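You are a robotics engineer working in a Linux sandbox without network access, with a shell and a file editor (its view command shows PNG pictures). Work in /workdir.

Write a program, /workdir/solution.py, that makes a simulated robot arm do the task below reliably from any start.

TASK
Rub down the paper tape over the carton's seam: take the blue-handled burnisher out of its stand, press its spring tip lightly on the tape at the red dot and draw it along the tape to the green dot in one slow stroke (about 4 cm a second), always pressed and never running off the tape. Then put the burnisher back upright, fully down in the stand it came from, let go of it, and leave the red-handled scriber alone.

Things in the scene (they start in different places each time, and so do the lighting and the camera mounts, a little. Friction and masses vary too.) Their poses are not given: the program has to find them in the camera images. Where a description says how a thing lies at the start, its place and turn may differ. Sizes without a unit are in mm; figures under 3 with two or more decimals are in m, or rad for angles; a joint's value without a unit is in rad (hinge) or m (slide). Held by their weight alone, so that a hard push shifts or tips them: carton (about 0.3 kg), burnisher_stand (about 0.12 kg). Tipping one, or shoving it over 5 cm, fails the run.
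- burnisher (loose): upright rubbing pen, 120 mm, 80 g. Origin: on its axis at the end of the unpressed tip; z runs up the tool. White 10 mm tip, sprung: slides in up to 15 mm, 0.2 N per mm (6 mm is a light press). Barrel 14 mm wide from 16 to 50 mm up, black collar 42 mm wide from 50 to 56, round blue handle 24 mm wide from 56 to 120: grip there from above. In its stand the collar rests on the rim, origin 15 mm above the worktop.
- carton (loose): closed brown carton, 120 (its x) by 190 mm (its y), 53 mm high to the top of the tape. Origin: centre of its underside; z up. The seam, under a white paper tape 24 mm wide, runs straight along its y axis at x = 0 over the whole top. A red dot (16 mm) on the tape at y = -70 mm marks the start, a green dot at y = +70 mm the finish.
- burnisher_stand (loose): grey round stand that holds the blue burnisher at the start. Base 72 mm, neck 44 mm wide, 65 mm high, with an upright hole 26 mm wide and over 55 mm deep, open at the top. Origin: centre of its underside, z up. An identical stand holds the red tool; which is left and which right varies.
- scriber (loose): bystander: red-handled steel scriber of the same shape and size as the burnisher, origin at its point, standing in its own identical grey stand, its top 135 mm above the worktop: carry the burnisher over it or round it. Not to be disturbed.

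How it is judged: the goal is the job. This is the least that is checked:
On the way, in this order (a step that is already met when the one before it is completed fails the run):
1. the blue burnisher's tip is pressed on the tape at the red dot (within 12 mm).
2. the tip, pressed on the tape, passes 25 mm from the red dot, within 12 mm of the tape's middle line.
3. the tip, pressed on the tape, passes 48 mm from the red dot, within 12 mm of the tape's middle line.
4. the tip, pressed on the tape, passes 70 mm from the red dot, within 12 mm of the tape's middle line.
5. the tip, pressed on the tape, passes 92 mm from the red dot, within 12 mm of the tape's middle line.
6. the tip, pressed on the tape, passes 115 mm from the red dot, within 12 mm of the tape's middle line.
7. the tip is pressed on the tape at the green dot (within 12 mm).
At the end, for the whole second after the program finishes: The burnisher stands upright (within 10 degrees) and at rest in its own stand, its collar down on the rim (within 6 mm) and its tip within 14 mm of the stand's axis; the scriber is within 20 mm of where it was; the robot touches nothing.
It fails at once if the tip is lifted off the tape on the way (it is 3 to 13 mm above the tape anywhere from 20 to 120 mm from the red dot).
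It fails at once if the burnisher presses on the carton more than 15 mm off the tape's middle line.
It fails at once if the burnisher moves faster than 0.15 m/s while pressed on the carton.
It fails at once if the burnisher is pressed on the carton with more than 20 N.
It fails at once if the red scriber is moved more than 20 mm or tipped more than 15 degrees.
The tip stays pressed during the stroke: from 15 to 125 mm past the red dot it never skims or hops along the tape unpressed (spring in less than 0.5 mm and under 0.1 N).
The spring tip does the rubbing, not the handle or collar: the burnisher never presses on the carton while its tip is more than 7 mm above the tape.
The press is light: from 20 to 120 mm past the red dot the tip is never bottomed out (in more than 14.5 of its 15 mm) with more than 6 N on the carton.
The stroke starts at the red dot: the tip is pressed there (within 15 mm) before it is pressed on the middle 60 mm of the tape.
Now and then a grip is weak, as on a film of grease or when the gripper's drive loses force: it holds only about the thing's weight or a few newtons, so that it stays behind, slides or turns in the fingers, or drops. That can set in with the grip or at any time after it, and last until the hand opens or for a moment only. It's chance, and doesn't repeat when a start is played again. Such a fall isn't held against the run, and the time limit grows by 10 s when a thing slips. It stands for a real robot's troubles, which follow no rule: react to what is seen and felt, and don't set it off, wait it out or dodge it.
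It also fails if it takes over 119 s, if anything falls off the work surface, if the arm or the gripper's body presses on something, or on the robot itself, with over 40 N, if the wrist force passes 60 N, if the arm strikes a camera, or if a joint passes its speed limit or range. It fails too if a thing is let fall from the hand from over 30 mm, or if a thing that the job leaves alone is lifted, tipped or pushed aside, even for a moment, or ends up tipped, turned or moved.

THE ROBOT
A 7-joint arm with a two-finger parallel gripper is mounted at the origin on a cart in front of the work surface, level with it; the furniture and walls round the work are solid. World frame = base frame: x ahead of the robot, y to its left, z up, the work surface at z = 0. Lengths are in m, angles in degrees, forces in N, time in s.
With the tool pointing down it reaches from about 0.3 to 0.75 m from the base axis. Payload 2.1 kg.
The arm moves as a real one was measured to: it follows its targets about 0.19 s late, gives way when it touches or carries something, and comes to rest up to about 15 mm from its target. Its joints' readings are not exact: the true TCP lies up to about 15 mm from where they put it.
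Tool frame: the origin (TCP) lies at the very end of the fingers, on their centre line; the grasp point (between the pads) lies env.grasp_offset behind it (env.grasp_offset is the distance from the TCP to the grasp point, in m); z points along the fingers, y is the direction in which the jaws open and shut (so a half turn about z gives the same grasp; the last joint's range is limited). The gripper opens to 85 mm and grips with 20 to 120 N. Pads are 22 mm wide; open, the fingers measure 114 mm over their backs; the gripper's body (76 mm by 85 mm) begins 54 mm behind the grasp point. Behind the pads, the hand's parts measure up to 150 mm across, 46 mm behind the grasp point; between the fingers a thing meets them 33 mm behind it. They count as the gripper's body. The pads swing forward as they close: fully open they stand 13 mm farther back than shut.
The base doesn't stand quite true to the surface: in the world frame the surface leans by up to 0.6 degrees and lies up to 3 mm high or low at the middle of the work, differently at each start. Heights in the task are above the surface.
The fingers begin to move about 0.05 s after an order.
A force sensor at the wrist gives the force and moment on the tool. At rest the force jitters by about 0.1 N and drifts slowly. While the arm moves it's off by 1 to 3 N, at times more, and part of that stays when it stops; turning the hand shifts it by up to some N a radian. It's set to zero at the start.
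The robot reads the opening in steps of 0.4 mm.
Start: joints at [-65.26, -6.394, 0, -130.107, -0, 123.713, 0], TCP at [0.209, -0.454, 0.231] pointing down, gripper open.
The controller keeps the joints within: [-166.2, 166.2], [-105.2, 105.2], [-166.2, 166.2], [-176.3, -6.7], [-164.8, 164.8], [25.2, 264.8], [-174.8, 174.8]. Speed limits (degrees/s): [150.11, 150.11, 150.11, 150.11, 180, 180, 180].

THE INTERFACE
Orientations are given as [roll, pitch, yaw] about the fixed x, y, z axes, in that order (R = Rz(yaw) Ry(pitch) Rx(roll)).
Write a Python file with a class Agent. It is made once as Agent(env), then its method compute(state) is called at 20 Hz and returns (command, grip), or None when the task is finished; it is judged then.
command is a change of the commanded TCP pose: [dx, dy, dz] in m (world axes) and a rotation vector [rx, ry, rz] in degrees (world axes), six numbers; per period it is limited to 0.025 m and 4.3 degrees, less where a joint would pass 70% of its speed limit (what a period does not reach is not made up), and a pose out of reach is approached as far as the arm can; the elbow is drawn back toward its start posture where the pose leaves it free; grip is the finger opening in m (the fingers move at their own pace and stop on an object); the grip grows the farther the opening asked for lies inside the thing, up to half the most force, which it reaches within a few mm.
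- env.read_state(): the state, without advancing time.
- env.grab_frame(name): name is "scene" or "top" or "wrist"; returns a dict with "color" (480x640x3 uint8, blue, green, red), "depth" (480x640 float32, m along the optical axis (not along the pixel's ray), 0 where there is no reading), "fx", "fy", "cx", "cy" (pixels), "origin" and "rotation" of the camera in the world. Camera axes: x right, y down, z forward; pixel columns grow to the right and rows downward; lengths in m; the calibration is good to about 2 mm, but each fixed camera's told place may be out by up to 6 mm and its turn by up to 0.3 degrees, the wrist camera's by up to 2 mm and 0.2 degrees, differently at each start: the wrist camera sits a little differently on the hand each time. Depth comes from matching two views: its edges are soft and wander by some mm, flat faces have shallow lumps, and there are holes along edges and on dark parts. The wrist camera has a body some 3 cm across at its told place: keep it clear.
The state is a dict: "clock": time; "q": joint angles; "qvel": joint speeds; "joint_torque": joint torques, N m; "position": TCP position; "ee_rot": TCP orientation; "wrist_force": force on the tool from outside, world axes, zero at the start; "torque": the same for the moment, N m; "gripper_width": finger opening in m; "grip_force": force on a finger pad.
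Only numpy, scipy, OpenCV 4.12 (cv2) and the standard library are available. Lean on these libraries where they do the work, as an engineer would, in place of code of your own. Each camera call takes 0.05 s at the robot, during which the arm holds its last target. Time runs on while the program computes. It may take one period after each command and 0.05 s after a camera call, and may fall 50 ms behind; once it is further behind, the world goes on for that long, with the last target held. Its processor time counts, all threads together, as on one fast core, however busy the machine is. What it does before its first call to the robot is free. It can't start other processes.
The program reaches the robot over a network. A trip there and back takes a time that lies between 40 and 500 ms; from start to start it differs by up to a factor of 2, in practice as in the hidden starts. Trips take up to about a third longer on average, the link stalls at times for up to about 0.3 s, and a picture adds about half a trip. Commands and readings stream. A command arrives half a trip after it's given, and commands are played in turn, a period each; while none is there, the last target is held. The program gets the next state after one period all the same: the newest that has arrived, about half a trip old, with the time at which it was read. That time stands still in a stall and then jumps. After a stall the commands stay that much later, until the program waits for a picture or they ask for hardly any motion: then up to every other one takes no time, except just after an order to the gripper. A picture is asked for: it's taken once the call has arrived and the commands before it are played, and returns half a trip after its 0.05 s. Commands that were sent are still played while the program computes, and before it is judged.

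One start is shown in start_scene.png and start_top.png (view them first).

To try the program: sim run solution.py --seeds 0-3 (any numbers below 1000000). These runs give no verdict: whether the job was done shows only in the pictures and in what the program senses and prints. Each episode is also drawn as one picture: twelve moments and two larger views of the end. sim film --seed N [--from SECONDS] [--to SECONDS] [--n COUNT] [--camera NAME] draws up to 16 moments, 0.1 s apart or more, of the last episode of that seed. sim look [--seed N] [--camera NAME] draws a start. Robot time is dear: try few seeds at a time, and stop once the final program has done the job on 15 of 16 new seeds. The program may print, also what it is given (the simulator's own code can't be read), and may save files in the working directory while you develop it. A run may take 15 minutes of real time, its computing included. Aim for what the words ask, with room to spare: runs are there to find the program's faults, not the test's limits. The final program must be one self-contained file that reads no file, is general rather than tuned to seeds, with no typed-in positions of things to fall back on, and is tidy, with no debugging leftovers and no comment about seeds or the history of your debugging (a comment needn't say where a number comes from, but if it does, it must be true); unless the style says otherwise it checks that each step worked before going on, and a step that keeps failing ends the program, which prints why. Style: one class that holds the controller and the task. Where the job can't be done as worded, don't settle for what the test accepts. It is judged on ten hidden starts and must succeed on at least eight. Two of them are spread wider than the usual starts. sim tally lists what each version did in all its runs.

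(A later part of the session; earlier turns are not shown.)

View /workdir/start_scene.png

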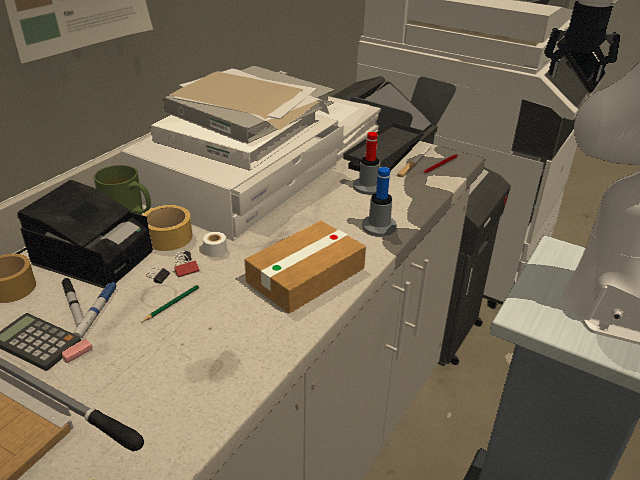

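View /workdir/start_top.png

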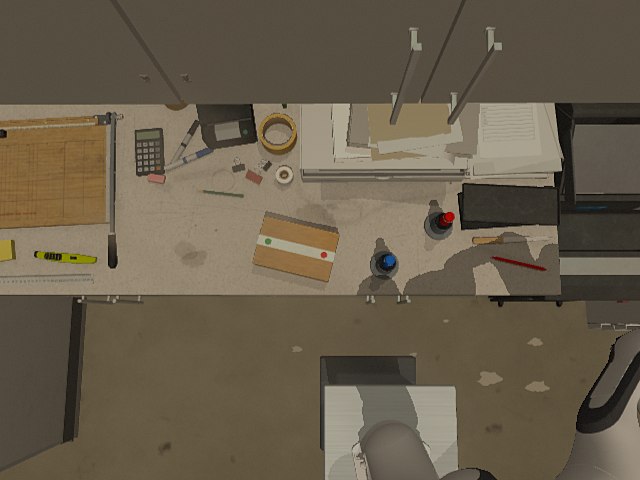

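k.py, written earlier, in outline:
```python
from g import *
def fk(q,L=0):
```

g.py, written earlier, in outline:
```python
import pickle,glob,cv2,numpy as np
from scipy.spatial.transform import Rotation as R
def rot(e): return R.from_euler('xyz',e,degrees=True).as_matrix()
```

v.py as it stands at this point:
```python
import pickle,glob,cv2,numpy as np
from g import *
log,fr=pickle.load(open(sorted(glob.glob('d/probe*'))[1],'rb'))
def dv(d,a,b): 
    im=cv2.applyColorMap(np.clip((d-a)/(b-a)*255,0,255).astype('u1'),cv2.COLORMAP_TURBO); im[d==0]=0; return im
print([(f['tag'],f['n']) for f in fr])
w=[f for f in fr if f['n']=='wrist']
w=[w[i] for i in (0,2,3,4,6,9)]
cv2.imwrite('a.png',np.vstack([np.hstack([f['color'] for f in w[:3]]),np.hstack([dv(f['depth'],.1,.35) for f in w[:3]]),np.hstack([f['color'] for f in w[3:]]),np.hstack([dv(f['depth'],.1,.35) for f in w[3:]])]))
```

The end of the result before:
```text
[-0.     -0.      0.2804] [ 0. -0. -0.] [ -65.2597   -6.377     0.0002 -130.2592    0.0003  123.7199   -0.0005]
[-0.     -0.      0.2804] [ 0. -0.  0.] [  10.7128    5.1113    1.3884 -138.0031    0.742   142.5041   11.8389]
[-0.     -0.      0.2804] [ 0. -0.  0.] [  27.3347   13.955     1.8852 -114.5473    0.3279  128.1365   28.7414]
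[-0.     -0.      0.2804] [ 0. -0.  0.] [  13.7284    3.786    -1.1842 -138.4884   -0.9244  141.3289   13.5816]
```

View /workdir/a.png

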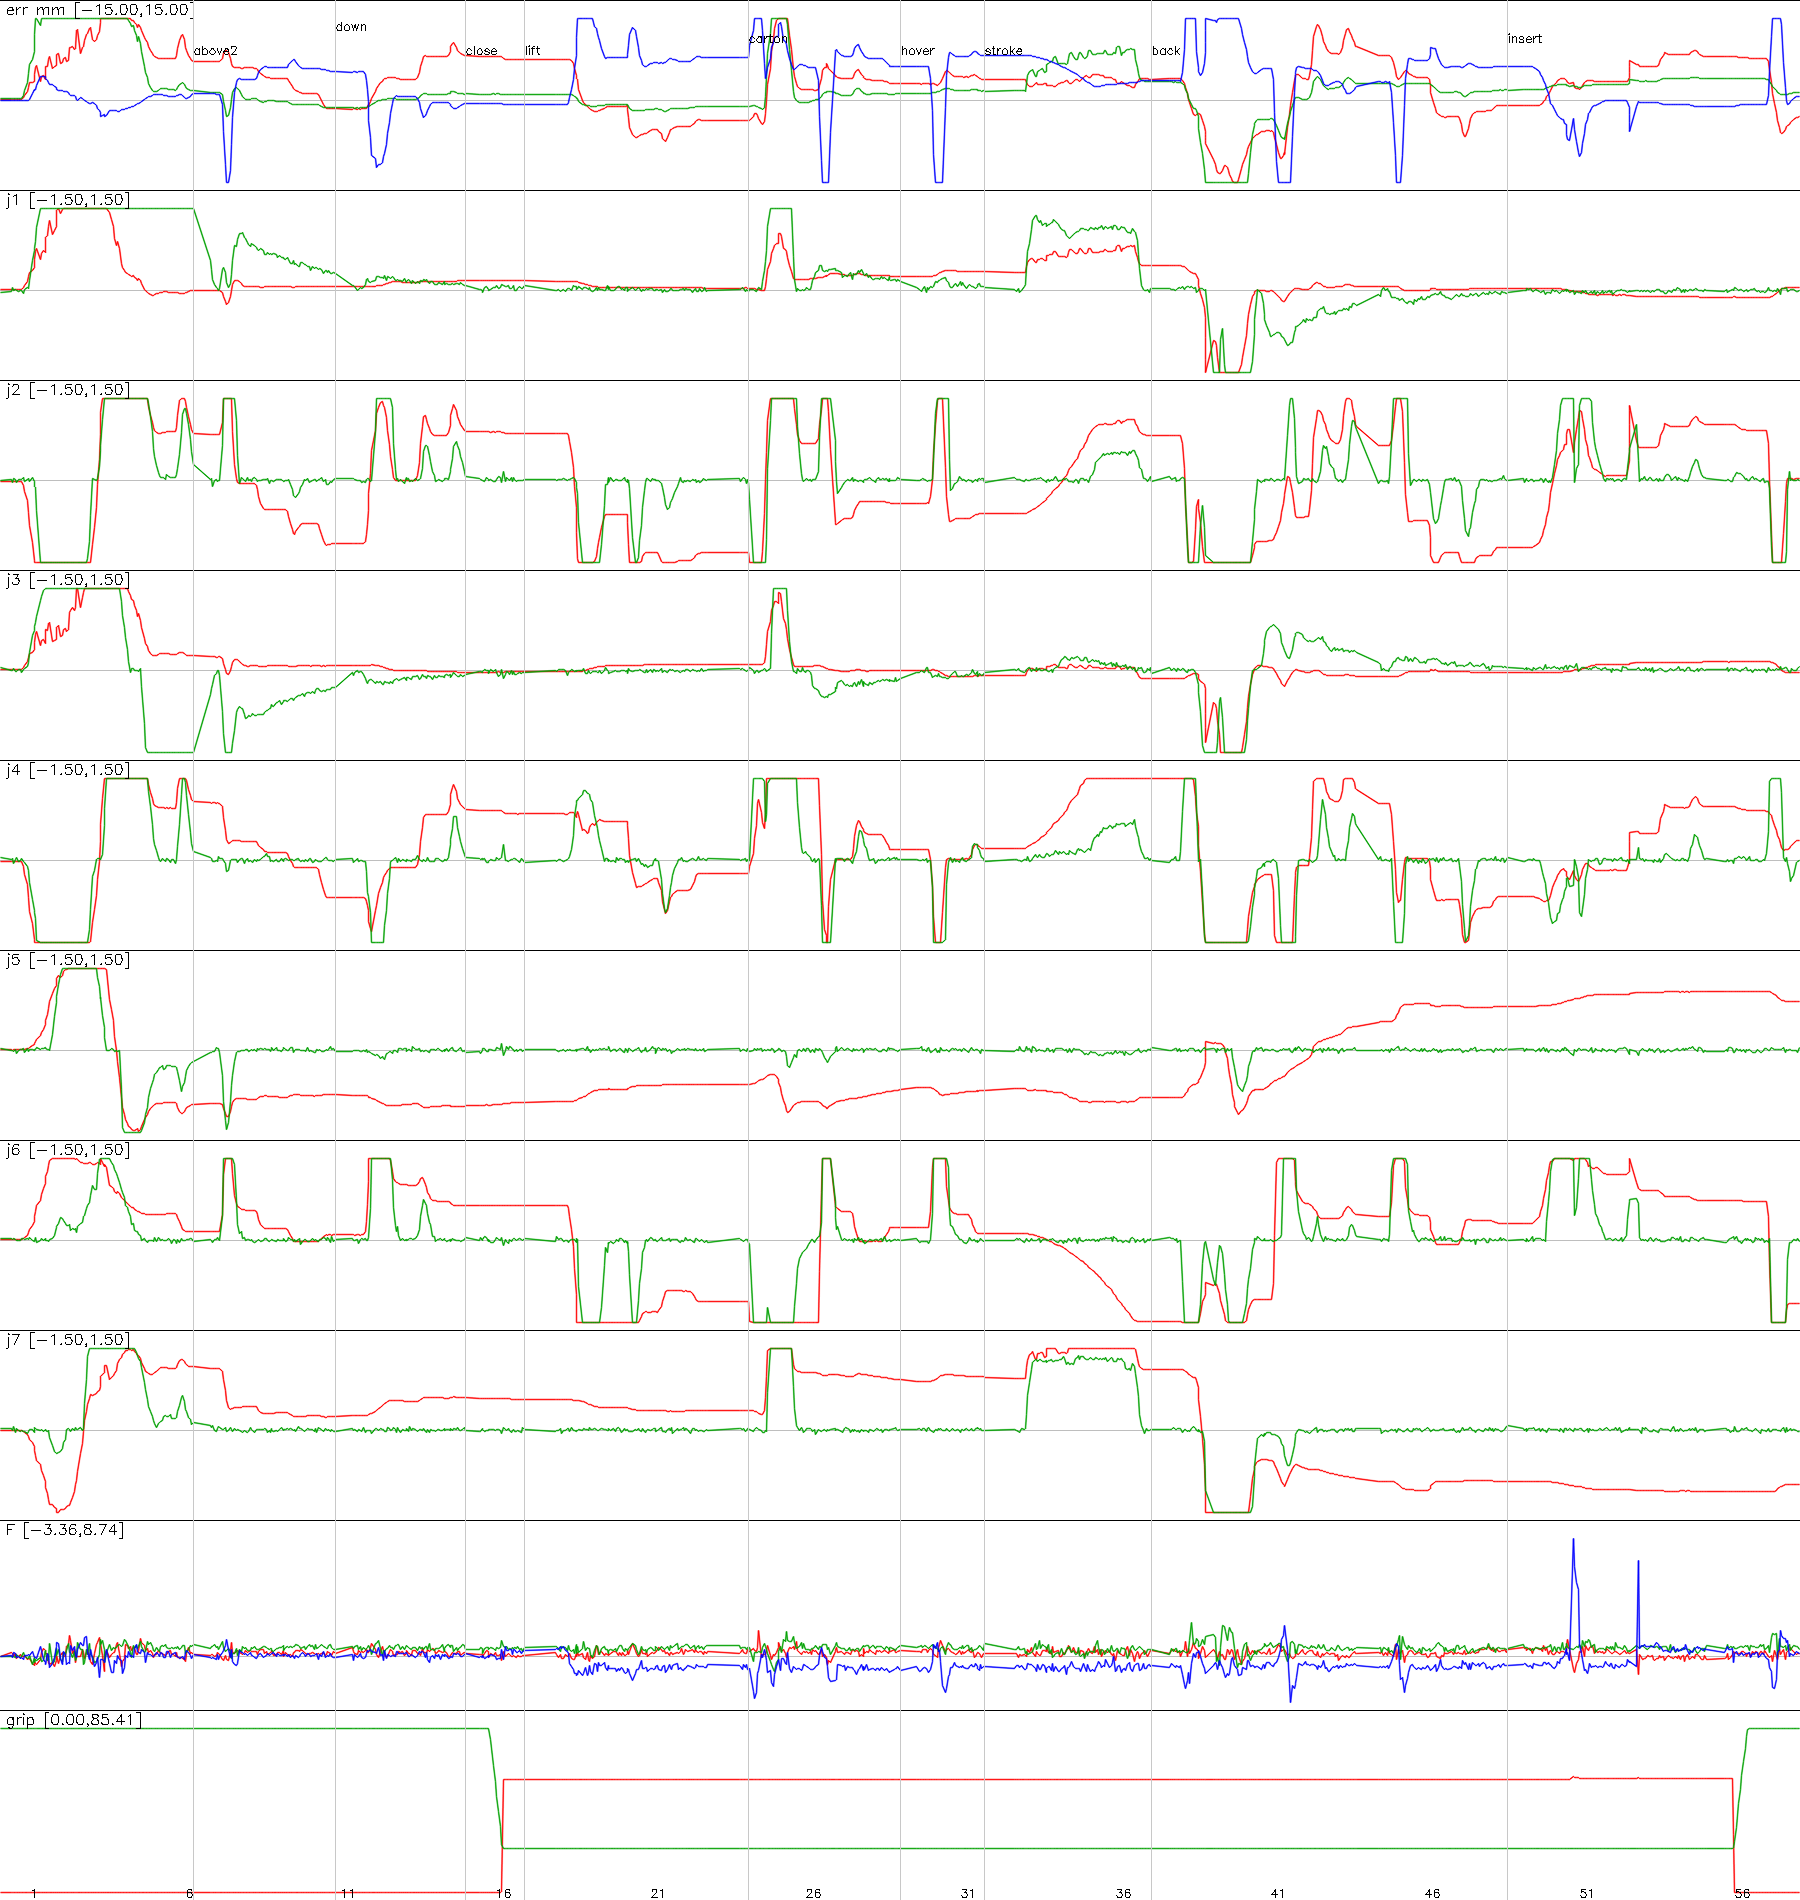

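```bash
cd /workdir; cat > id.py <<'E'
from k import *
import sys
log,fr=pickle.load(open(sorted(glob.glob('d/probe*'))[int(sys.argv[1])],'rb'))
L=.2804;dl=int(sys.argv[2])
t=np.array([l[3]['clock'] for l in log]);T=[]
Kq=np.diag([40,30,50,25,35,25,10.]);Kx=np.diag([400,400,400,15,15,15.]);Dq=np.diag([4,6,5,5,3,2,1.]);Dx=np.diag([37,37,37,2,2,2.])
for i,l in enumerate(log):
    c=log[max(i-dl,0)];st=l[3];e=np.r_[c[1]-st['position'],R.from_matrix(c[2]@rot(st['ee_rot']).T).as_rotvec()]
    J=fk(st['q'],L)[2];Jf=fk(st['q'],.107)[2];T.append((Kq+Jf.T@Kx@Jf)@np.linalg.pinv(J)@e-(Dq+Jf.T@Dx@Jf)@np.radians(st['qvel']))
T=np.array(T);V=np.array([l[3]['qvel'] for l in log]);M=np.array([l[3]['joint_torque'] for l in log])
plot([('j%d'%(j+1),np.c_[np.clip(T[:,j],-3,3),np.clip(V[:,j]/2,-1,1),np.clip(M[:,j]-np.median(M[:,j]),-3,3)]) for j in range(7)],t,'a.png',[l[0] for l in log],H=240)
E
python3 id.py 1 7
```

View /workdir/a.png

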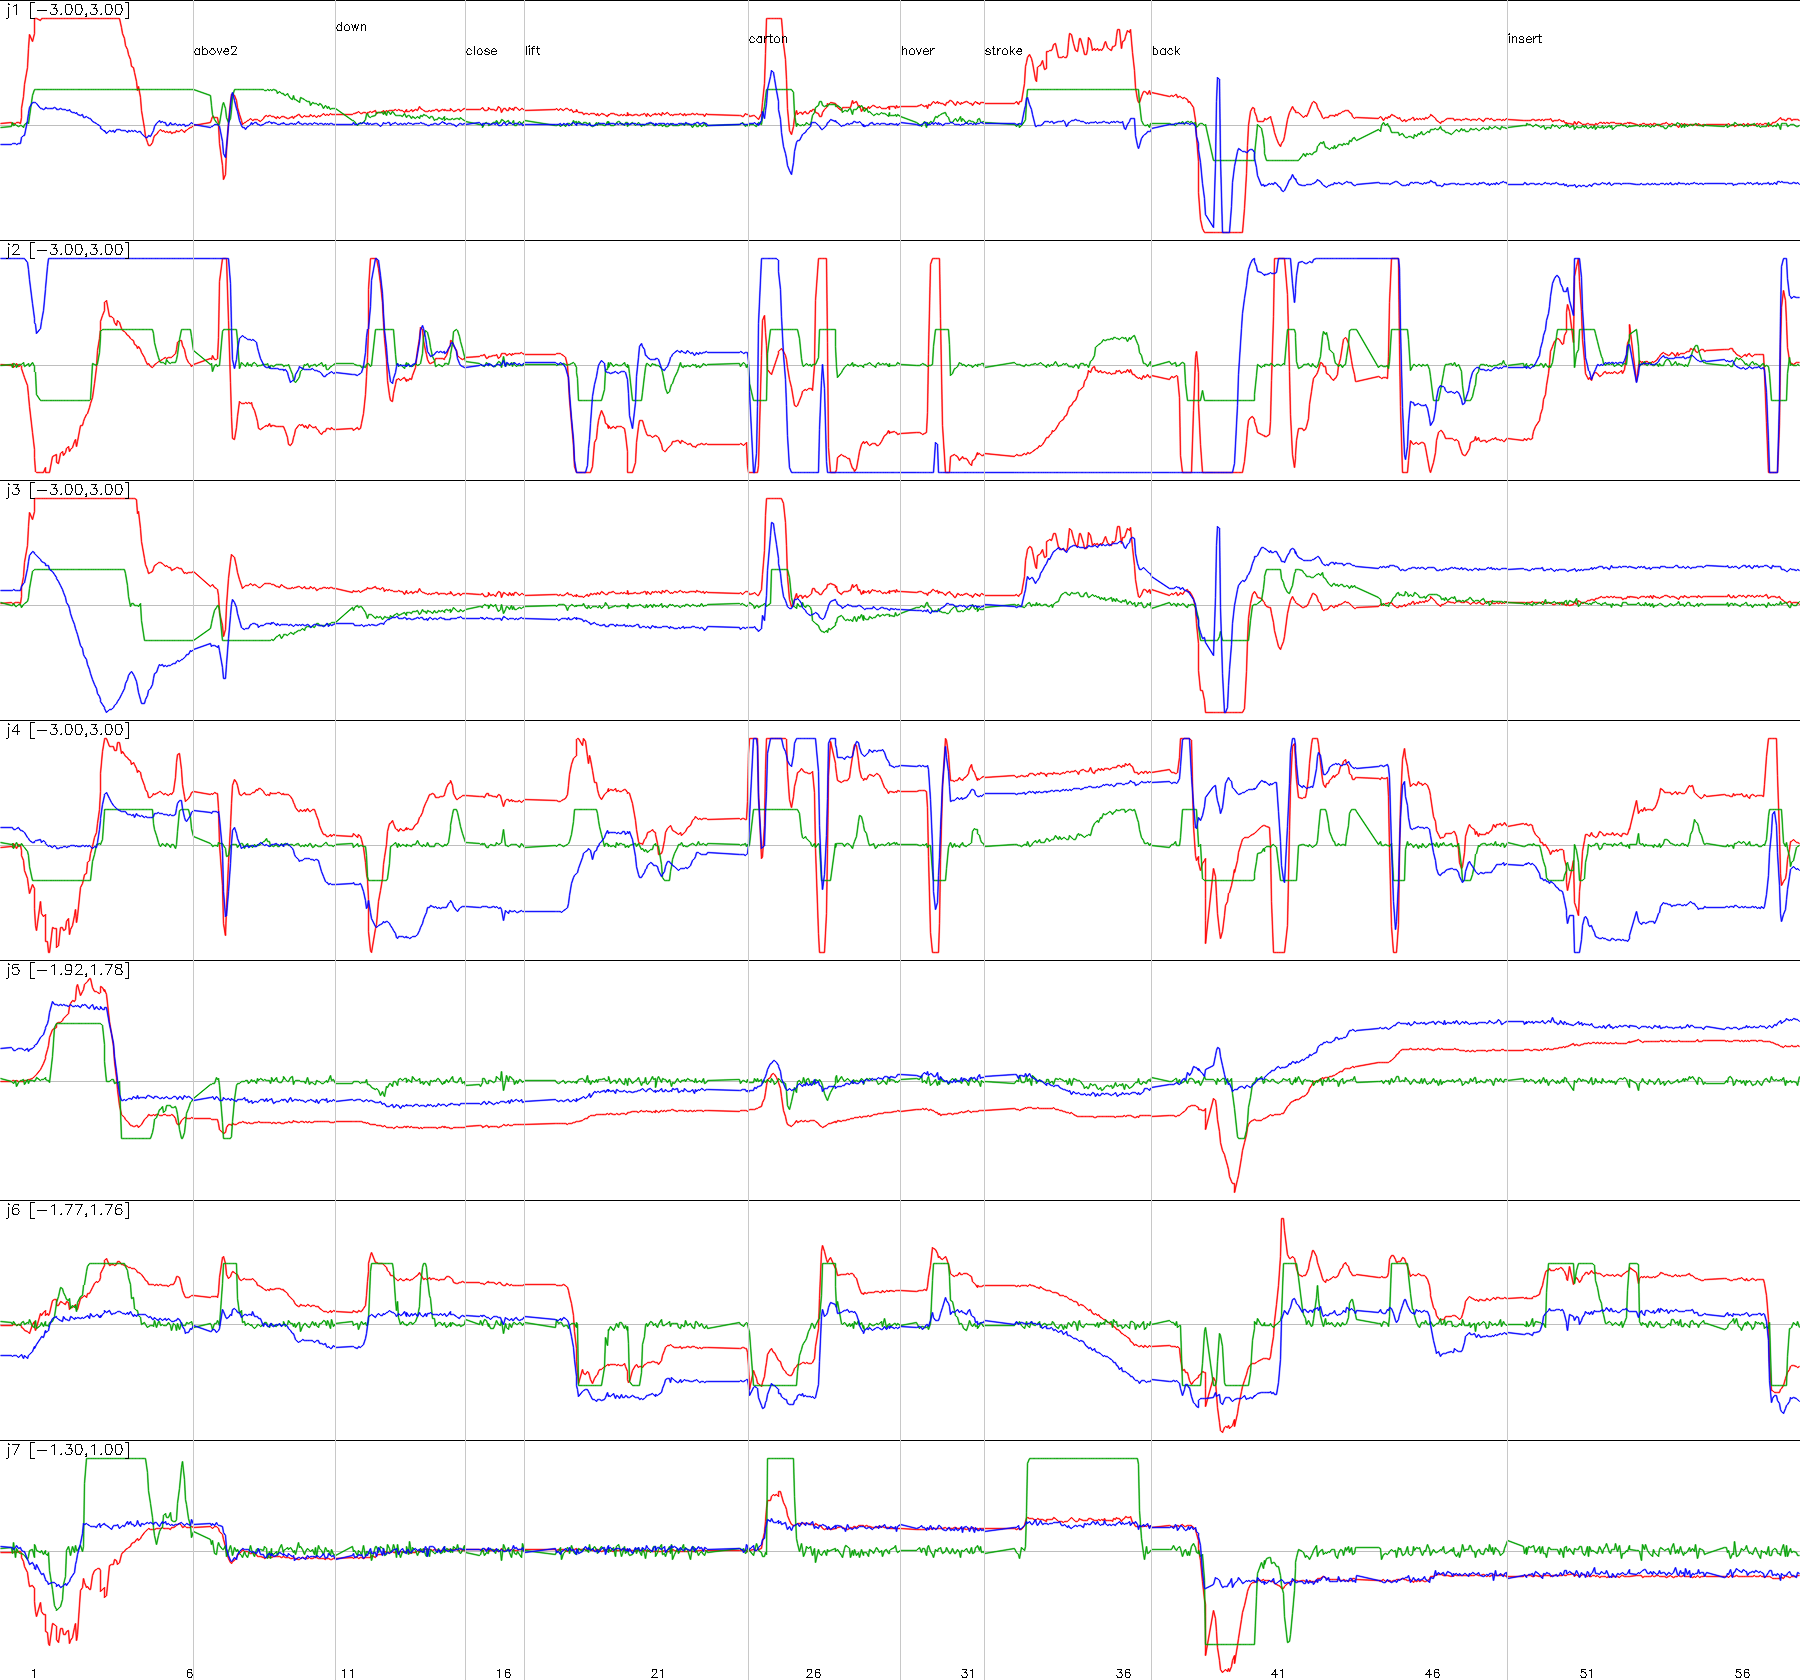

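```bash
cd /workdir; cat > fit.py <<'E'
from g import *
from scipy.optimize import least_squares
import time
def fit(f,top,axis,wd=1.,r=.012):
    P=cloud(f);h=cv2.cvtColor(f['color'],cv2.COLOR_BGR2HSV)
    m=((h[...,0]>95)&(h[...,0]<130)&(h[...,1]>100)&(h[...,2]>20)).astype('u1')
    m=cv2.morphologyEx(m,cv2.MORPH_OPEN,np.ones((3,3)))
    k,l,s,_=cv2.connectedComponentsWithStats(m);ok=f['depth']>0
    keep=[i for i in range(1,k) if s[i,4]>100 and np.linalg.norm(np.median(P[(l==i)&ok],0)-(top-.03*axis))<.05]
    m=np.isin(l,keep).astype('u1');hull=cv2.convexHull(cv2.findNonZero(m))[:,0]
    pts=P[(cv2.erode(m,np.ones((9,9)))>0)&ok];pts=pts[::max(1,len(pts)//300)]
    a=np.linspace(0,2*np.pi,48,endpoint=False);N=np.c_[np.cos(a),np.sin(a)];seen=(hull@N.T).max(0)+.5
    Rc=rot(f['rotation']);B=np.linalg.svd(axis[None])[2][1:]
    def res(x):
        Rx=R.from_rotvec(x[3:]@B);ax=Rx.apply(axis);ring=r*N@Rx.apply(B)
        C=(np.vstack([x[:3]+ring,x[:3]+ring-.064*ax])-f['origin'])@Rc
        uv=C[:,:2]/C[:,2:]*f['fx']+[f['cx'],f['cy']]
        d=pts-x[:3];al=d@ax;ra=np.linalg.norm(d-al[:,None]*ax,axis=1)
        return np.r_[(uv@N.T).max(0)-seen,np.maximum(al,ra-r)*1e3*wd*.3]
    o=least_squares(res,np.r_[top,0,0],loss='soft_l1',x_scale=[1e-3]*3+[.02]*2)
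    return o.x[:3],R.from_rotvec(o.x[3:]@B).apply(axis),np.abs(o.fun[:48]).mean(),o.fun[48:].std()/.3/wd,o.fun[48:].mean()/.3/wd
def plane(f,z):
    P=cloud(f)[::4,::4][f['depth'][::4,::4]>0];P=P[(abs(P[:,2]-z)<.015)&(np.linalg.norm(P[:,:2]-f['st']['position'][:2],axis=1)<.15)]
    A=np.c_[P[:,:2]-f['st']['position'][:2],np.ones(len(P))];m=abs(P[:,2]-np.median(P[:,2]))<.004
    for i in range(4): c=np.linalg.lstsq(A[m],P[m,2])[0];m=abs(A@c-P[:,2])<.002
    return c,(A@c-P[:,2])[m].std()
if __name__=='__main__':
 for fn in sorted(glob.glob('d/probe*')):
  log,fr=pickle.load(open(fn,'rb'));held=False
  for f in fr:
    if f['n']!='wrist':continue
    st=f['st'];Rt=rot(st['ee_rot']);held|=f['tag']=='down'
    top=st['position']+[0,0,.04] if held else np.r_[st['position'][:2],.14]
    for wd in(1,.01):
      t=time.time();p,a,*e=fit(f,top,np.array([0,0,1.]),wd)
      print(f['tag'].ljust(7),wd,p*1e3,a,'tip in hand',np.round(Rt.T@(p-.12*a-st['position'])*1e3,1),np.round(e,2),round(time.time()-t,2))
    print('      table',plane(f,.005),'carton',plane(f,.058)[0])
E
python3 fit.py
```

```text
above   1 [ 516.9551 -160.3107  142.3242] [-0.063   0.0294  0.9976] tip in hand [  8.9  13.3 166.8] [ 0.44  0.81 -0.08] 0.13
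above   0.01 [ 520.9474 -161.1685  135.0778] [-0.0333  0.022   0.9992] tip in hand [  9.3  13.3 174.2] [0.37 2.49 5.98] 0.07
      table (array([ 0.0162, -0.0195,  0.0058]), np.float64(0.0007588664162225065)) carton [0.0116 0.0005 0.0589]
above2  1 [ 516.4544 -159.5551  142.0252] [-0.0704  0.024   0.9972] tip in hand [  9.8   2.7 134.6] [ 0.62  0.88 -0.12] 0.06
above2  0.01 [ 521.2343 -160.0446  134.6633] [-0.0314  0.0188  0.9993] tip in hand [ 10.    2.6 142.2] [0.45 2.56 5.96] 0.06
      table (array([ 0.0161, -0.0186,  0.0058]), np.float64(0.0007355900297607125)) carton [-0.0071 -0.0296  0.0566]
down    1 [ 516.1121 -158.1125  141.6308] [-0.0801  0.0184  0.9966] tip in hand [10.2  0.3 80.6] [ 0.7   1.03 -0.02] 0.07
down    0.01 [ 520.6948 -158.4976  137.1833] [-0.0375  0.0147  0.9992] tip in hand [ 9.8  0.3 85.4] [0.49 1.6  3.81] 0.07
      table (array([ 0.0169, -0.0176,  0.0059]), np.float64(0.000691707388205813)) carton [-0.0207 -0.0261  0.0593]
close   1 [ 516.5218 -159.6475  141.7766] [-0.0787  0.0034  0.9969] tip in hand [10.  -0.3 80.8] [0.7 1.  0. ] 0.08
close   0.01 [ 521.3967 -160.082   137.0996] [-0.0329 -0.001   0.9995] tip in hand [ 9.4 -0.3 85.8] [0.44 1.56 4.05] 0.07
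      table (array([ 0.0169, -0.0174,  0.0059]), np.float64(0.0006919736099948959)) carton [-0.0042  0.0146  0.061 ]
lift    1 [ 516.7374 -159.3649  211.2461] [-0.0987  0.013   0.995 ] tip in hand [10.2 -0.2 80.7] [ 0.75  1.08 -0.  ] 0.08
lift    0.01 [ 521.9591 -159.9072  206.3906] [-0.0508  0.0077  0.9987] tip in hand [ 9.6 -0.3 86. ] [0.49 1.67 4.28] 0.09
      table (array([ 0.0164, -0.0188,  0.0059]), np.float64(0.0007467399370411697)) carton [-0.0095 -0.0734  0.0697]
carton  1 [464.1593 172.913  270.67  ] [-0.0734  0.0061  0.9973] tip in hand [10.4 -0.1 80.6] [ 0.68  1.07 -0.03] 0.08
carton  0.01 [469.2398 172.5564 265.6965] [-0.0254  0.0029  0.9997] tip in hand [ 9.8 -0.1 85.9] [0.42 1.7  4.21] 0.08
      table (array([ 0.0265, -0.0062,  0.0071]), np.float64(0.0007807562017727259)) carton [ 0.0268 -0.0057  0.0596]
hover   1 [464.7897 173.0303 199.1852] [-0.0737  0.0069  0.9973] tip in hand [10.4 -0.1 80.7] [ 0.7   1.01 -0.01] 0.08
hover   0.01 [469.7681 172.6339 194.3108] [-0.0266  0.0029  0.9996] tip in hand [ 9.8 -0.1 85.9] [0.45 1.64 4.17] 0.07
      table (array([ 0.0266, -0.0044,  0.0072]), np.float64(0.0007284419179647038)) carton [ 0.0269 -0.0049  0.0597]
stroke  1 [513.2588 298.8404 201.413 ] [-0.0955 -0.0022  0.9954] tip in hand [10.3  0.4 80.7] [ 0.73  1.03 -0.02] 0.07
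stroke  0.01 [518.4297 298.4309 196.5573] [-0.048  -0.0073  0.9988] tip in hand [ 9.8  0.3 86. ] [0.48 1.65 4.22] 0.07
      table (array([ 0.0276, -0.0025,  0.009 ]), np.float64(0.0007363628495126053)) carton [ 0.0279 -0.0031  0.0615]
back    1 [ 515.8637 -158.5669  268.3726] [-0.0686  0.0213  0.9974] tip in hand [10.2 -0.1 80.8] [ 0.74  1.01 -0.02] 0.08
back    0.01 [ 520.8297 -159.0903  263.4774] [-0.0216  0.0167  0.9996] tip in hand [ 9.7 -0.2 85.9] [0.49 1.65 4.14] 0.09
      table (array([ 0.0167, -0.0192,  0.0059]), np.float64(0.0007958903907518851)) carton [-0.0335  0.0129  0.0714]
back    1 [ 517.0015 -158.9603  206.1508] [-0.0675  0.0204  0.9975] tip in hand [10.2 -0.1 80.6] [ 0.71  1.08 -0.03] 0.08
back    0.01 [ 522.0317 -159.4562  201.1882] [-0.0197  0.0165  0.9997] tip in hand [ 9.6 -0.1 85.9] [0.44 1.71 4.18] 0.09
      table (array([ 0.017 , -0.0181,  0.0059]), np.float64(0.0007402014996304755)) carton [-0.0052  0.0152  0.0718]
insert  1 [ 516.734  -158.6662  141.7971] [-0.0736  0.018   0.9971] tip in hand [10.2 -0.3 80.7] [ 0.69  1.04 -0.01] 0.08
insert  0.01 [ 521.7401 -159.1181  136.9298] [-0.0262  0.0146  0.9995] tip in hand [ 9.6 -0.3 85.8] [0.42 1.65 4.17] 0.08
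      table (array([ 0.0174, -0.0169,  0.006 ]), np.float64(0.0007000847302578887)) carton [-0.0438 -0.0427  0.0596]
above   1 [479.9452 105.2592 140.9039] [-0.076   0.0246  0.9968] tip in hand [ 19.4  15.9 168.3] [ 0.51  0.83 -0.08] 0.14
above   0.01 [485.1903 104.1935 131.9197] [-0.0383  0.0163  0.9991] tip in hand [ 20.2  16.  177.5] [0.36 2.94 7.41] 0.09
      table (array([ 0.0162, -0.0129,  0.0044]), np.float64(0.0007493285209317942)) carton [ 0.0274 -0.0075  0.0558]
above2  1 [479.22   105.6652 140.4813] [-0.0718  0.0167  0.9973] tip in hand [  6.6   3.  135.8] [ 0.54  0.88 -0.1 ] 0.07
above2  0.01 [484.4063 105.1882 132.1589] [-0.0297  0.0135  0.9995] tip in hand [  6.9   3.2 144.4] [0.34 2.77 6.87] 0.08
      table (array([ 0.0159, -0.0119,  0.0044]), np.float64(0.0007119081716520786)) carton [ 0.0232 -0.0085  0.0563]
down    1 [478.0279 107.014  140.0888] [-0.0817  0.0152  0.9965] tip in hand [ 8.9  0.2 80.6] [ 0.9   1.06 -0.01] 0.08
down    0.01 [484.4986 106.5178 133.6961] [-0.021   0.0108  0.9997] tip in hand [ 8.2  0.2 87.4] [0.59 1.92 5.46] 0.09
      table (array([ 0.0157, -0.0099,  0.0044]), np.float64(0.0006763663031350279)) carton [ 0.0268 -0.0062  0.056 ]
close   1 [478.5646 104.1456 140.3498] [-0.0808  0.0023  0.9967] tip in hand [ 8.7  1.5 80.6] [ 0.78  1.04 -0.  ] 0.08
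close   0.01 [483.9729 103.6003 135.0267] [-0.0299 -0.0019  0.9996] tip in hand [ 8.1  1.6 86.3] [0.5  1.68 4.59] 0.08
      table (array([ 0.016 , -0.0101,  0.0044]), np.float64(0.0006769430772018904)) carton [ 0.0249 -0.0085  0.0563]
lift    1 [476.4738 103.9031 209.2262] [-0.0912  0.0029  0.9958] tip in hand [ 8.8  1.7 80.7] [0.75 1.01 0.01] 0.08
lift    0.01 [481.8305 103.3303 204.0819] [-0.0414 -0.0026  0.9991] tip in hand [ 8.1  1.6 86.3] [0.47 1.65 4.5 ] 0.09
      table (array([ 0.0161, -0.0116,  0.0045]), np.float64(0.0007333139021294353)) carton [ 0.0236 -0.0104  0.0565]
carton  1 [543.5604 224.4213 270.2015] [-0.0765  0.0062  0.9971] tip in hand [ 8.9  1.7 80.7] [ 0.71  1.07 -0.01] 0.09
carton  0.01 [548.6285 223.9127 265.1655] [-0.0288  0.0017  0.9996] tip in hand [ 8.3  1.7 86.1] [0.44 1.68 4.3 ] 0.09
      table (array([ 0.0191, -0.0106,  0.005 ]), np.float64(0.0007810690420655995)) carton [ 0.0204 -0.0105  0.0575]
hover   1 [543.3503 224.6311 198.6956] [-0.0743  0.0052  0.9972] tip in hand [ 8.8  1.5 80.7] [0.76 1.03 0.01] 0.07
hover   0.01 [548.621  224.1363 193.4596] [-0.0243  0.0017  0.9997] tip in hand [ 8.2  1.6 86.3] [0.49 1.65 4.5 ] 0.08
      table (array([ 0.0185, -0.0096,  0.0049]), np.float64(0.0007273289554973952)) carton [ 0.0201 -0.0085  0.0574]
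stroke  1 [493.6961 355.7921 203.291 ] [-0.0929 -0.0047  0.9957] tip in hand [ 8.9  1.7 80.7] [0.74 1.05 0.01] 0.07
stroke  0.01 [499.0614 355.3462 198.1359] [-0.0432 -0.0082  0.999 ] tip in hand [ 8.3  1.8 86.3] [0.47 1.66 4.51] 0.08
      table (array([ 0.02  , -0.0043,  0.0055]), np.float64(0.0007255663816429169)) carton [ 0.0233 -0.0029  0.058 ]
back    1 [479.1846 104.0284 268.1453] [-0.0812  0.0206  0.9965] tip in hand [ 8.8  1.5 80.6] [0.75 1.   0.02] 0.07
back    0.01 [484.6081 103.3556 262.8254] [-0.0303  0.0159  0.9994] tip in hand [ 8.2  1.5 86.3] [0.47 1.63 4.62] 0.08
      table (array([ 0.0163, -0.012 ,  0.0046]), np.float64(0.000791269182597666)) carton [ 0.0198 -0.0126  0.0569]
back    1 [476.9151 104.7104 204.8348] [-0.0802  0.0245  0.9965] tip in hand [ 8.8  1.6 80.7] [0.77 1.08 0.02] 0.08
back    0.01 [482.2977 104.0117 199.5611] [-0.0296  0.0195  0.9994] tip in hand [ 8.1  1.6 86.3] [0.49 1.67 4.59] 0.08
      table (array([ 0.0164, -0.011 ,  0.0046]), np.float64(0.0007272569038444019)) carton [ 0.0213 -0.0082  0.0564]
insert  1 [478.258  105.0222 140.2032] [-0.0817  0.0225  0.9964] tip in hand [ 8.5  1.4 80.7] [0.73 1.03 0.  ] 0.09
insert  0.01 [483.6669 104.3441 134.9365] [-0.0307  0.0175  0.9994] tip in hand [ 7.9  1.4 86.4] [0.47 1.7  4.56] 0.09
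      table (array([ 0.016 , -0.0094,  0.0045]), np.float64(0.0006722016569149912)) carton [ 0.0238 -0.0076  0.0564]
```

```bash
cd /workdir; cat > v.py <<'E'
from fit import *
log,fr=pickle.load(open(sorted(glob.glob('d/probe*'))[0],'rb'))
ims=[]
for f in [f for f in fr if f['n']=='wrist' and f['tag'] in('above2','down','hover')]:
    st=f['st'];top=st['position']+[0,0,.04] if f['tag']!='above2' else np.r_[st['position'][:2],.14]
    for r in(.012,.0123,.0126,.013):print(f['tag'],r,fit(f,top,np.array([0,0,1.]),1,r))
    ims.append(cv2.resize(cv2.convertScaleAbs(f['color'][230:470,200:380],alpha=2),None,fx=3.5,fy=3.5,interpolation=0))
cv2.imwrite('a.png',np.hstack(ims))
E
python3 v.py
```

View /workdir/a.png

```text
above2 0.012 (array([ 0.5165, -0.1596,  0.142 ]), array([-0.0704,  0.024 ,  0.9972]), np.float64(0.617508934931087), np.float64(0.8753700688809412), np.float64(-0.11735055083095122))
above2 0.0123 (array([ 0.5161, -0.1596,  0.1419]), array([-0.0833,  0.0239,  0.9962]), np.float64(0.7066311961633939), np.float64(0.9837512136338499), np.float64(-0.15196452686681738))
above2 0.0126 (array([ 0.5157, -0.1596,  0.1418]), array([-0.0962,  0.0231,  0.9951]), np.float64(0.8345078993987255), np.float64(1.0935855534003704), np.float64(-0.18499594886382165))
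above2 0.013 (array([ 0.5152, -0.1597,  0.1417]), array([-0.1133,  0.0225,  0.9933]), np.float64(1.0804063951307814), np.float64(1.2269964020187492), np.float64(-0.2514174085986719))
down 0.012 (array([ 0.5161, -0.1581,  0.1416]), array([-0.0801,  0.0184,  0.9966]), np.float64(0.696756530465117), np.float64(1.0289515312295672), np.float64(-0.015830872850748804))
down 0.0123 (array([ 0.5158, -0.158 ,  0.1415]), array([-0.0928,  0.0215,  0.9955]), np.float64(0.8168516693637438), np.float64(1.2082524006028454), np.float64(-0.05578341004729789))
down 0.0126 (array([ 0.5155, -0.1581,  0.1413]), array([-0.1057,  0.0204,  0.9942]), np.float64(1.0107608124784682), np.float64(1.3821993004012765), np.float64(-0.07606825375912851))
down 0.013 (array([ 0.515 , -0.1581,  0.1411]), array([-0.1234,  0.0199,  0.9922]), np.float64(1.381071779014819), np.float64(1.5906282193111547), np.float64(-0.12356322020774918))
hover 0.012 (array([0.4648, 0.173 , 0.1992]), array([-0.0737,  0.0069,  0.9973]), np.float64(0.7034158264953438), np.float64(1.009639618549165), np.float64(-0.011622968712475317))
hover 0.0123 (array([0.4645, 0.1731, 0.199 ]), array([-0.0865,  0.0079,  0.9962]), np.float64(0.840513867365663), np.float64(1.1802289453483037), np.float64(-0.04836156357036714))
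hover 0.0126 (array([0.4641, 0.1731, 0.1989]), array([-0.0996,  0.0089,  0.995 ]), np.float64(1.0156531470325536), np.float64(1.345892941280481), np.float64(-0.09311422680886008))
hover 0.013 (array([0.4636, 0.1731, 0.1987]), array([-0.1173,  0.0102,  0.993 ]), np.float64(1.351957365557616), np.float64(1.5678431964367883), np.float64(-0.15772645921398773))
```

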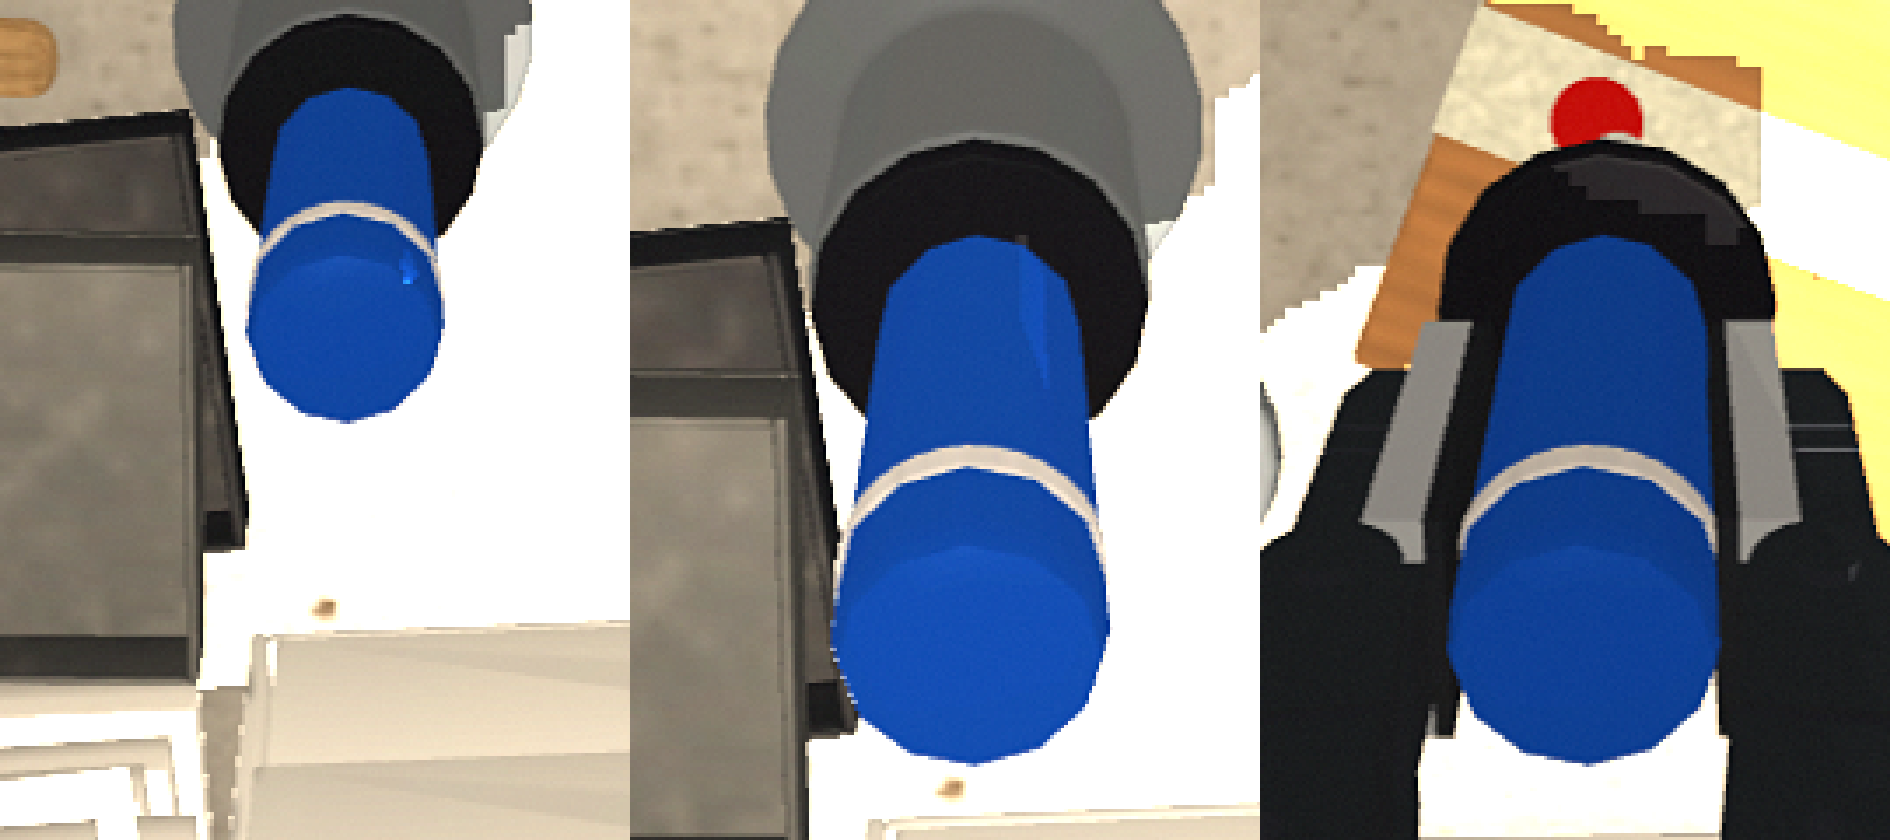

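```bash
cd /workdir; sed -i 's/def fit(f,top,axis,wd=1.,r=.012):/def fit(f,top,axis,wd=1.,r=.012,r2=.012):/; s/x\[:3\]+ring-.064\*ax/x[:3]+ring*r2\/r-.064*ax/; s/np.maximum(al,ra-r)/np.maximum(al,ra-r+(r2-r)*al\/.064)/' fit.py; cat > v.py <<'E'
from fit import *
for k in (0,1):
 log,fr=pickle.load(open(sorted(glob.glob('d/probe*'))[k],'rb'))
 for f in [f for f in fr if f['n']=='wrist' and f['tag'] in('above2','down')]:
    st=f['st'];top=st['position']+[0,0,.04] if f['tag']!='above2' else np.r_[st['position'][:2],.14]
    print(plane(f,.005))
    for r,r2 in((.0117,.0117),(.0114,.0114),(.0111,.0111),(.0117,.011),(.0114,.011),(.0114,.0105)):o=fit(f,top,np.array([0,0,1.]),1,r,r2);print(f['tag'],r,r2,o[0],o[1],np.array(o[2:]))
E
python3 v.py
```

```text
(array([ 0.0161, -0.0186,  0.0058]), np.float64(0.0007355900297607125))
above2 0.0117 0.0117 [ 0.5168 -0.1597  0.1421] [-0.0574  0.0209  0.9981] [ 0.5288  0.7765 -0.0799]
above2 0.0114 0.0114 [ 0.5172 -0.1597  0.1423] [-0.0444  0.0198  0.9988] [ 0.4782  0.6876 -0.0625]
above2 0.0111 0.0111 [ 0.5176 -0.1597  0.1424] [-0.0313  0.0186  0.9993] [ 0.5224  0.6304 -0.0403]
above2 0.0117 0.011 [ 0.5169 -0.1596  0.1421] [-0.0424  0.0231  0.9988] [ 0.6583  0.7747 -0.0933]
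above2 0.0114 0.011 [ 0.5172 -0.1597  0.1422] [-0.0357  0.0193  0.9992] [ 0.5652  0.6885 -0.0651]
above2 0.0114 0.0105 [ 0.5173 -0.1596  0.1422] [-0.0252  0.022   0.9994] [ 0.6657  0.6891 -0.0721]
(array([ 0.0169, -0.0176,  0.0059]), np.float64(0.000691707388205813))
down 0.0117 0.0117 [ 0.5164 -0.1582  0.1418] [-0.068   0.0169  0.9975] [ 0.5754  0.859  -0.006 ]
down 0.0114 0.0114 [ 0.5166 -0.1582  0.1421] [-0.0563  0.0154  0.9983] [ 0.539   0.6953 -0.0469]
down 0.0111 0.0111 [ 0.5168 -0.1582  0.1424] [-0.0442  0.0144  0.9989] [ 0.6544  0.5778 -0.0631]
down 0.0117 0.011 [ 0.5165 -0.1581  0.1419] [-0.0524  0.0184  0.9985] [ 0.7638  0.8395 -0.0234]
down 0.0114 0.011 [ 0.5167 -0.1582  0.1421] [-0.0472  0.0147  0.9988] [ 0.6507  0.6822 -0.0446]
down 0.0114 0.0105 [ 0.5168 -0.1582  0.1421] [-0.0359  0.0139  0.9993] [ 0.8     0.6696 -0.0408]
(array([ 0.0159, -0.0119,  0.0044]), np.float64(0.0007119081716520786))
above2 0.0117 0.0117 [0.4796 0.1057 0.1406] [-0.059   0.0159  0.9981] [ 0.4467  0.7894 -0.0668]
above2 0.0114 0.0114 [0.48   0.1056 0.1407] [-0.046   0.015   0.9988] [ 0.374   0.7024 -0.0593]
above2 0.0111 0.0111 [0.4803 0.1056 0.1408] [-0.0329  0.0138  0.9994] [ 0.4369  0.6309 -0.0431]
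above2 0.0117 0.011 [0.4797 0.1056 0.1406] [-0.0439  0.0149  0.9989] [ 0.6012  0.7909 -0.0774]
above2 0.0114 0.011 [0.48   0.1056 0.1407] [-0.0375  0.0144  0.9992] [ 0.4647  0.7014 -0.0615]
above2 0.0114 0.0105 [0.4801 0.1056 0.1407] [-0.0269  0.0137  0.9995] [ 0.5804  0.7018 -0.0645]
(array([ 0.0157, -0.0099,  0.0044]), np.float64(0.0006763663031350279))
down 0.0117 0.0117 [0.4783 0.107  0.1403] [-0.0691  0.0143  0.9975] [0.7663 0.887  0.0159]
down 0.0114 0.0114 [0.4786 0.107  0.1405] [-0.0573  0.0132  0.9983] [0.651  0.7231 0.0057]
down 0.0111 0.0111 [0.4788 0.1069 0.1408] [-0.0457  0.0124  0.9989] [ 0.6682  0.6108 -0.0287]
down 0.0117 0.011 [0.4785 0.107  0.1403] [-0.053   0.0133  0.9985] [0.9719 0.8618 0.0157]
down 0.0114 0.011 [0.4787 0.107  0.1405] [-0.0483  0.0127  0.9988] [0.7724 0.714  0.0052]
down 0.0114 0.0105 [0.4788 0.1069 0.1405] [-0.0369  0.0122  0.9992] [0.9292 0.7031 0.007 ]
```

```bash
cd /workdir; cat > v.py <<'E'
from fit import *
for k in (0,1):
 log,fr=pickle.load(open(sorted(glob.glob('d/probe*'))[k],'rb'))
 for f in [f for f in fr if f['n']=='wrist' and f['tag'] in('above','above2','down','close')]:
    st=f['st'];top=st['position']+[0,0,.04] if f['tag'][:2]!='ab' else np.r_[st['position'][:2],.14]
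    c=plane(f,.005)[0];ax=np.r_[-c[:2],1];ax/=np.linalg.norm(ax)
    top=fit(f,top,ax,1,.0114,.0114)[0]
    h=cv2.cvtColor(f['color'],cv2.COLOR_BGR2HSV);P=cloud(f)
    m=((h[...,0]>95)&(h[...,0]<130)&(h[...,1]>100)&(h[...,2]>20)).astype('u1');m=cv2.morphologyEx(m,cv2.MORPH_OPEN,np.ones((3,3)))
    k_,l,s,_=cv2.connectedComponentsWithStats(m);ok=f['depth']>0
    keep=[i for i in range(1,k_) if s[i,4]>100 and np.linalg.norm(np.median(P[(l==i)&ok],0)-(top-.03*ax))<.05]
    m=np.isin(l,keep).astype('u1');hull=cv2.convexHull(cv2.findNonZero(m))[:,0]
    a=np.linspace(0,2*np.pi,48,endpoint=False);N=np.c_[np.cos(a),np.sin(a)];seen=(hull@N.T).max(0)+.5
    Rc=rot(f['rotation']);B=np.linalg.svd(ax[None])[2][1:]
    pts=P[ok&(m>0)];d=pts-top;al=d@ax;ra=np.linalg.norm(d-al[:,None]*ax,axis=1)
    print(f['tag'],'top over table',top[2]-c[2],[np.round(np.median(al[(ra>a)&(ra<a+.002)&(al>-.006)])*1e3,1) for a in(0,.002,.004,.006,.008)])
    for H in(.135,.1365):
      def res(x):
        t=np.r_[x[:2],c[2]+H];ring=N@B
        C=(np.vstack([t+ring*x[2],t+ring*x[3]-x[4]*ax])-f['origin'])@Rc
        uv=C[:,:2]/C[:,2:]*f['fx']+[f['cx'],f['cy']]
        return (uv@N.T).max(0)-seen
      o=least_squares(res,np.r_[top[:2],.012,.012,.064],x_scale=1e-3);print('  ',H,o.x*1e3,np.abs(o.fun).mean())
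E
python3 v.py
```

```text
above top over table 0.13665986896591698 [np.float64(0.1), np.float64(0.3), np.float64(0.3), np.float64(0.1), np.float64(-0.5)]
   0.135 [ 518.7068 -160.6757   11.3917   12.2615   57.2924] 0.16422540217010836
   0.1365 [ 518.0087 -160.5288   11.3018   12.1647   56.8404] 0.16422540214773565
above2 top over table 0.13641499281500255 [np.float64(0.3), np.float64(0.3), np.float64(0.4), np.float64(0.2), np.float64(-0.5)]
   0.135 [ 518.276  -159.7623   11.3512   12.3445   56.6123] 0.23671205326121195
   0.1365 [ 517.467  -159.69     11.2439   12.2278   56.0773] 0.23671205283330446
down top over table 0.1362165363237615 [np.float64(0.5), np.float64(0.4), np.float64(0.4), np.float64(0.3), np.float64(-0.3)]
   0.135 [ 517.979  -158.2233   11.4657   12.0862   58.2636] 0.39088123934850544
   0.1365 [ 516.7447 -158.1318   11.3008   11.9123   57.4254] 0.3908812391035101
close top over table 0.13638154658676982 [np.float64(0.6), np.float64(0.5), np.float64(0.5), np.float64(0.4), np.float64(-0.2)]
   0.135 [ 518.5198 -159.4698   11.5107   12.1859   58.422 ] 0.8610535581788389
   0.1365 [ 517.2822 -159.3623   11.3454   12.0108   57.5827] 0.8610535584802742
above top over table 0.13670259254914624 [np.float64(0.2), np.float64(0.2), np.float64(0.3), np.float64(0.1), np.float64(-0.7)]
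   0.135 [481.9186 104.8503  11.3072  12.1192  56.4843] 0.23851963222978378
   0.1365 [481.1739 104.9982  11.2191  12.0248  56.0442] 0.2385196334963936
above2 top over table 0.1362549474842792 [np.float64(0.3), np.float64(0.2), np.float64(0.3), np.float64(0.2), np.float64(-0.3)]
   0.135 [480.9054 105.5324  11.3528  11.9797  57.1439] 0.20704237489746055
   0.1365 [480.1332 105.6103  11.2461  11.8672  56.6071] 0.20704237549057433
down top over table 0.1360836896796741 [np.float64(0.5), np.float64(0.5), np.float64(0.5), np.float64(0.4), np.float64(-0.2)]
   0.135 [480.1198 106.8371  11.2431  12.0624  58.4033] 0.3917826768015316
   0.1365 [478.9108 106.9278  11.0816  11.889   57.5641] 0.391782679366637
close top over table 0.13637791998097357 [np.float64(0.5), np.float64(0.5), np.float64(0.5), np.float64(0.4), np.float64(-0.3)]
   0.135 [480.7101 104.2013  11.4065  11.9811  58.8091] 0.6789154579450299
   0.1365 [479.501  104.3307  11.2428  11.8092  57.9655] 0.6789154581665957
```

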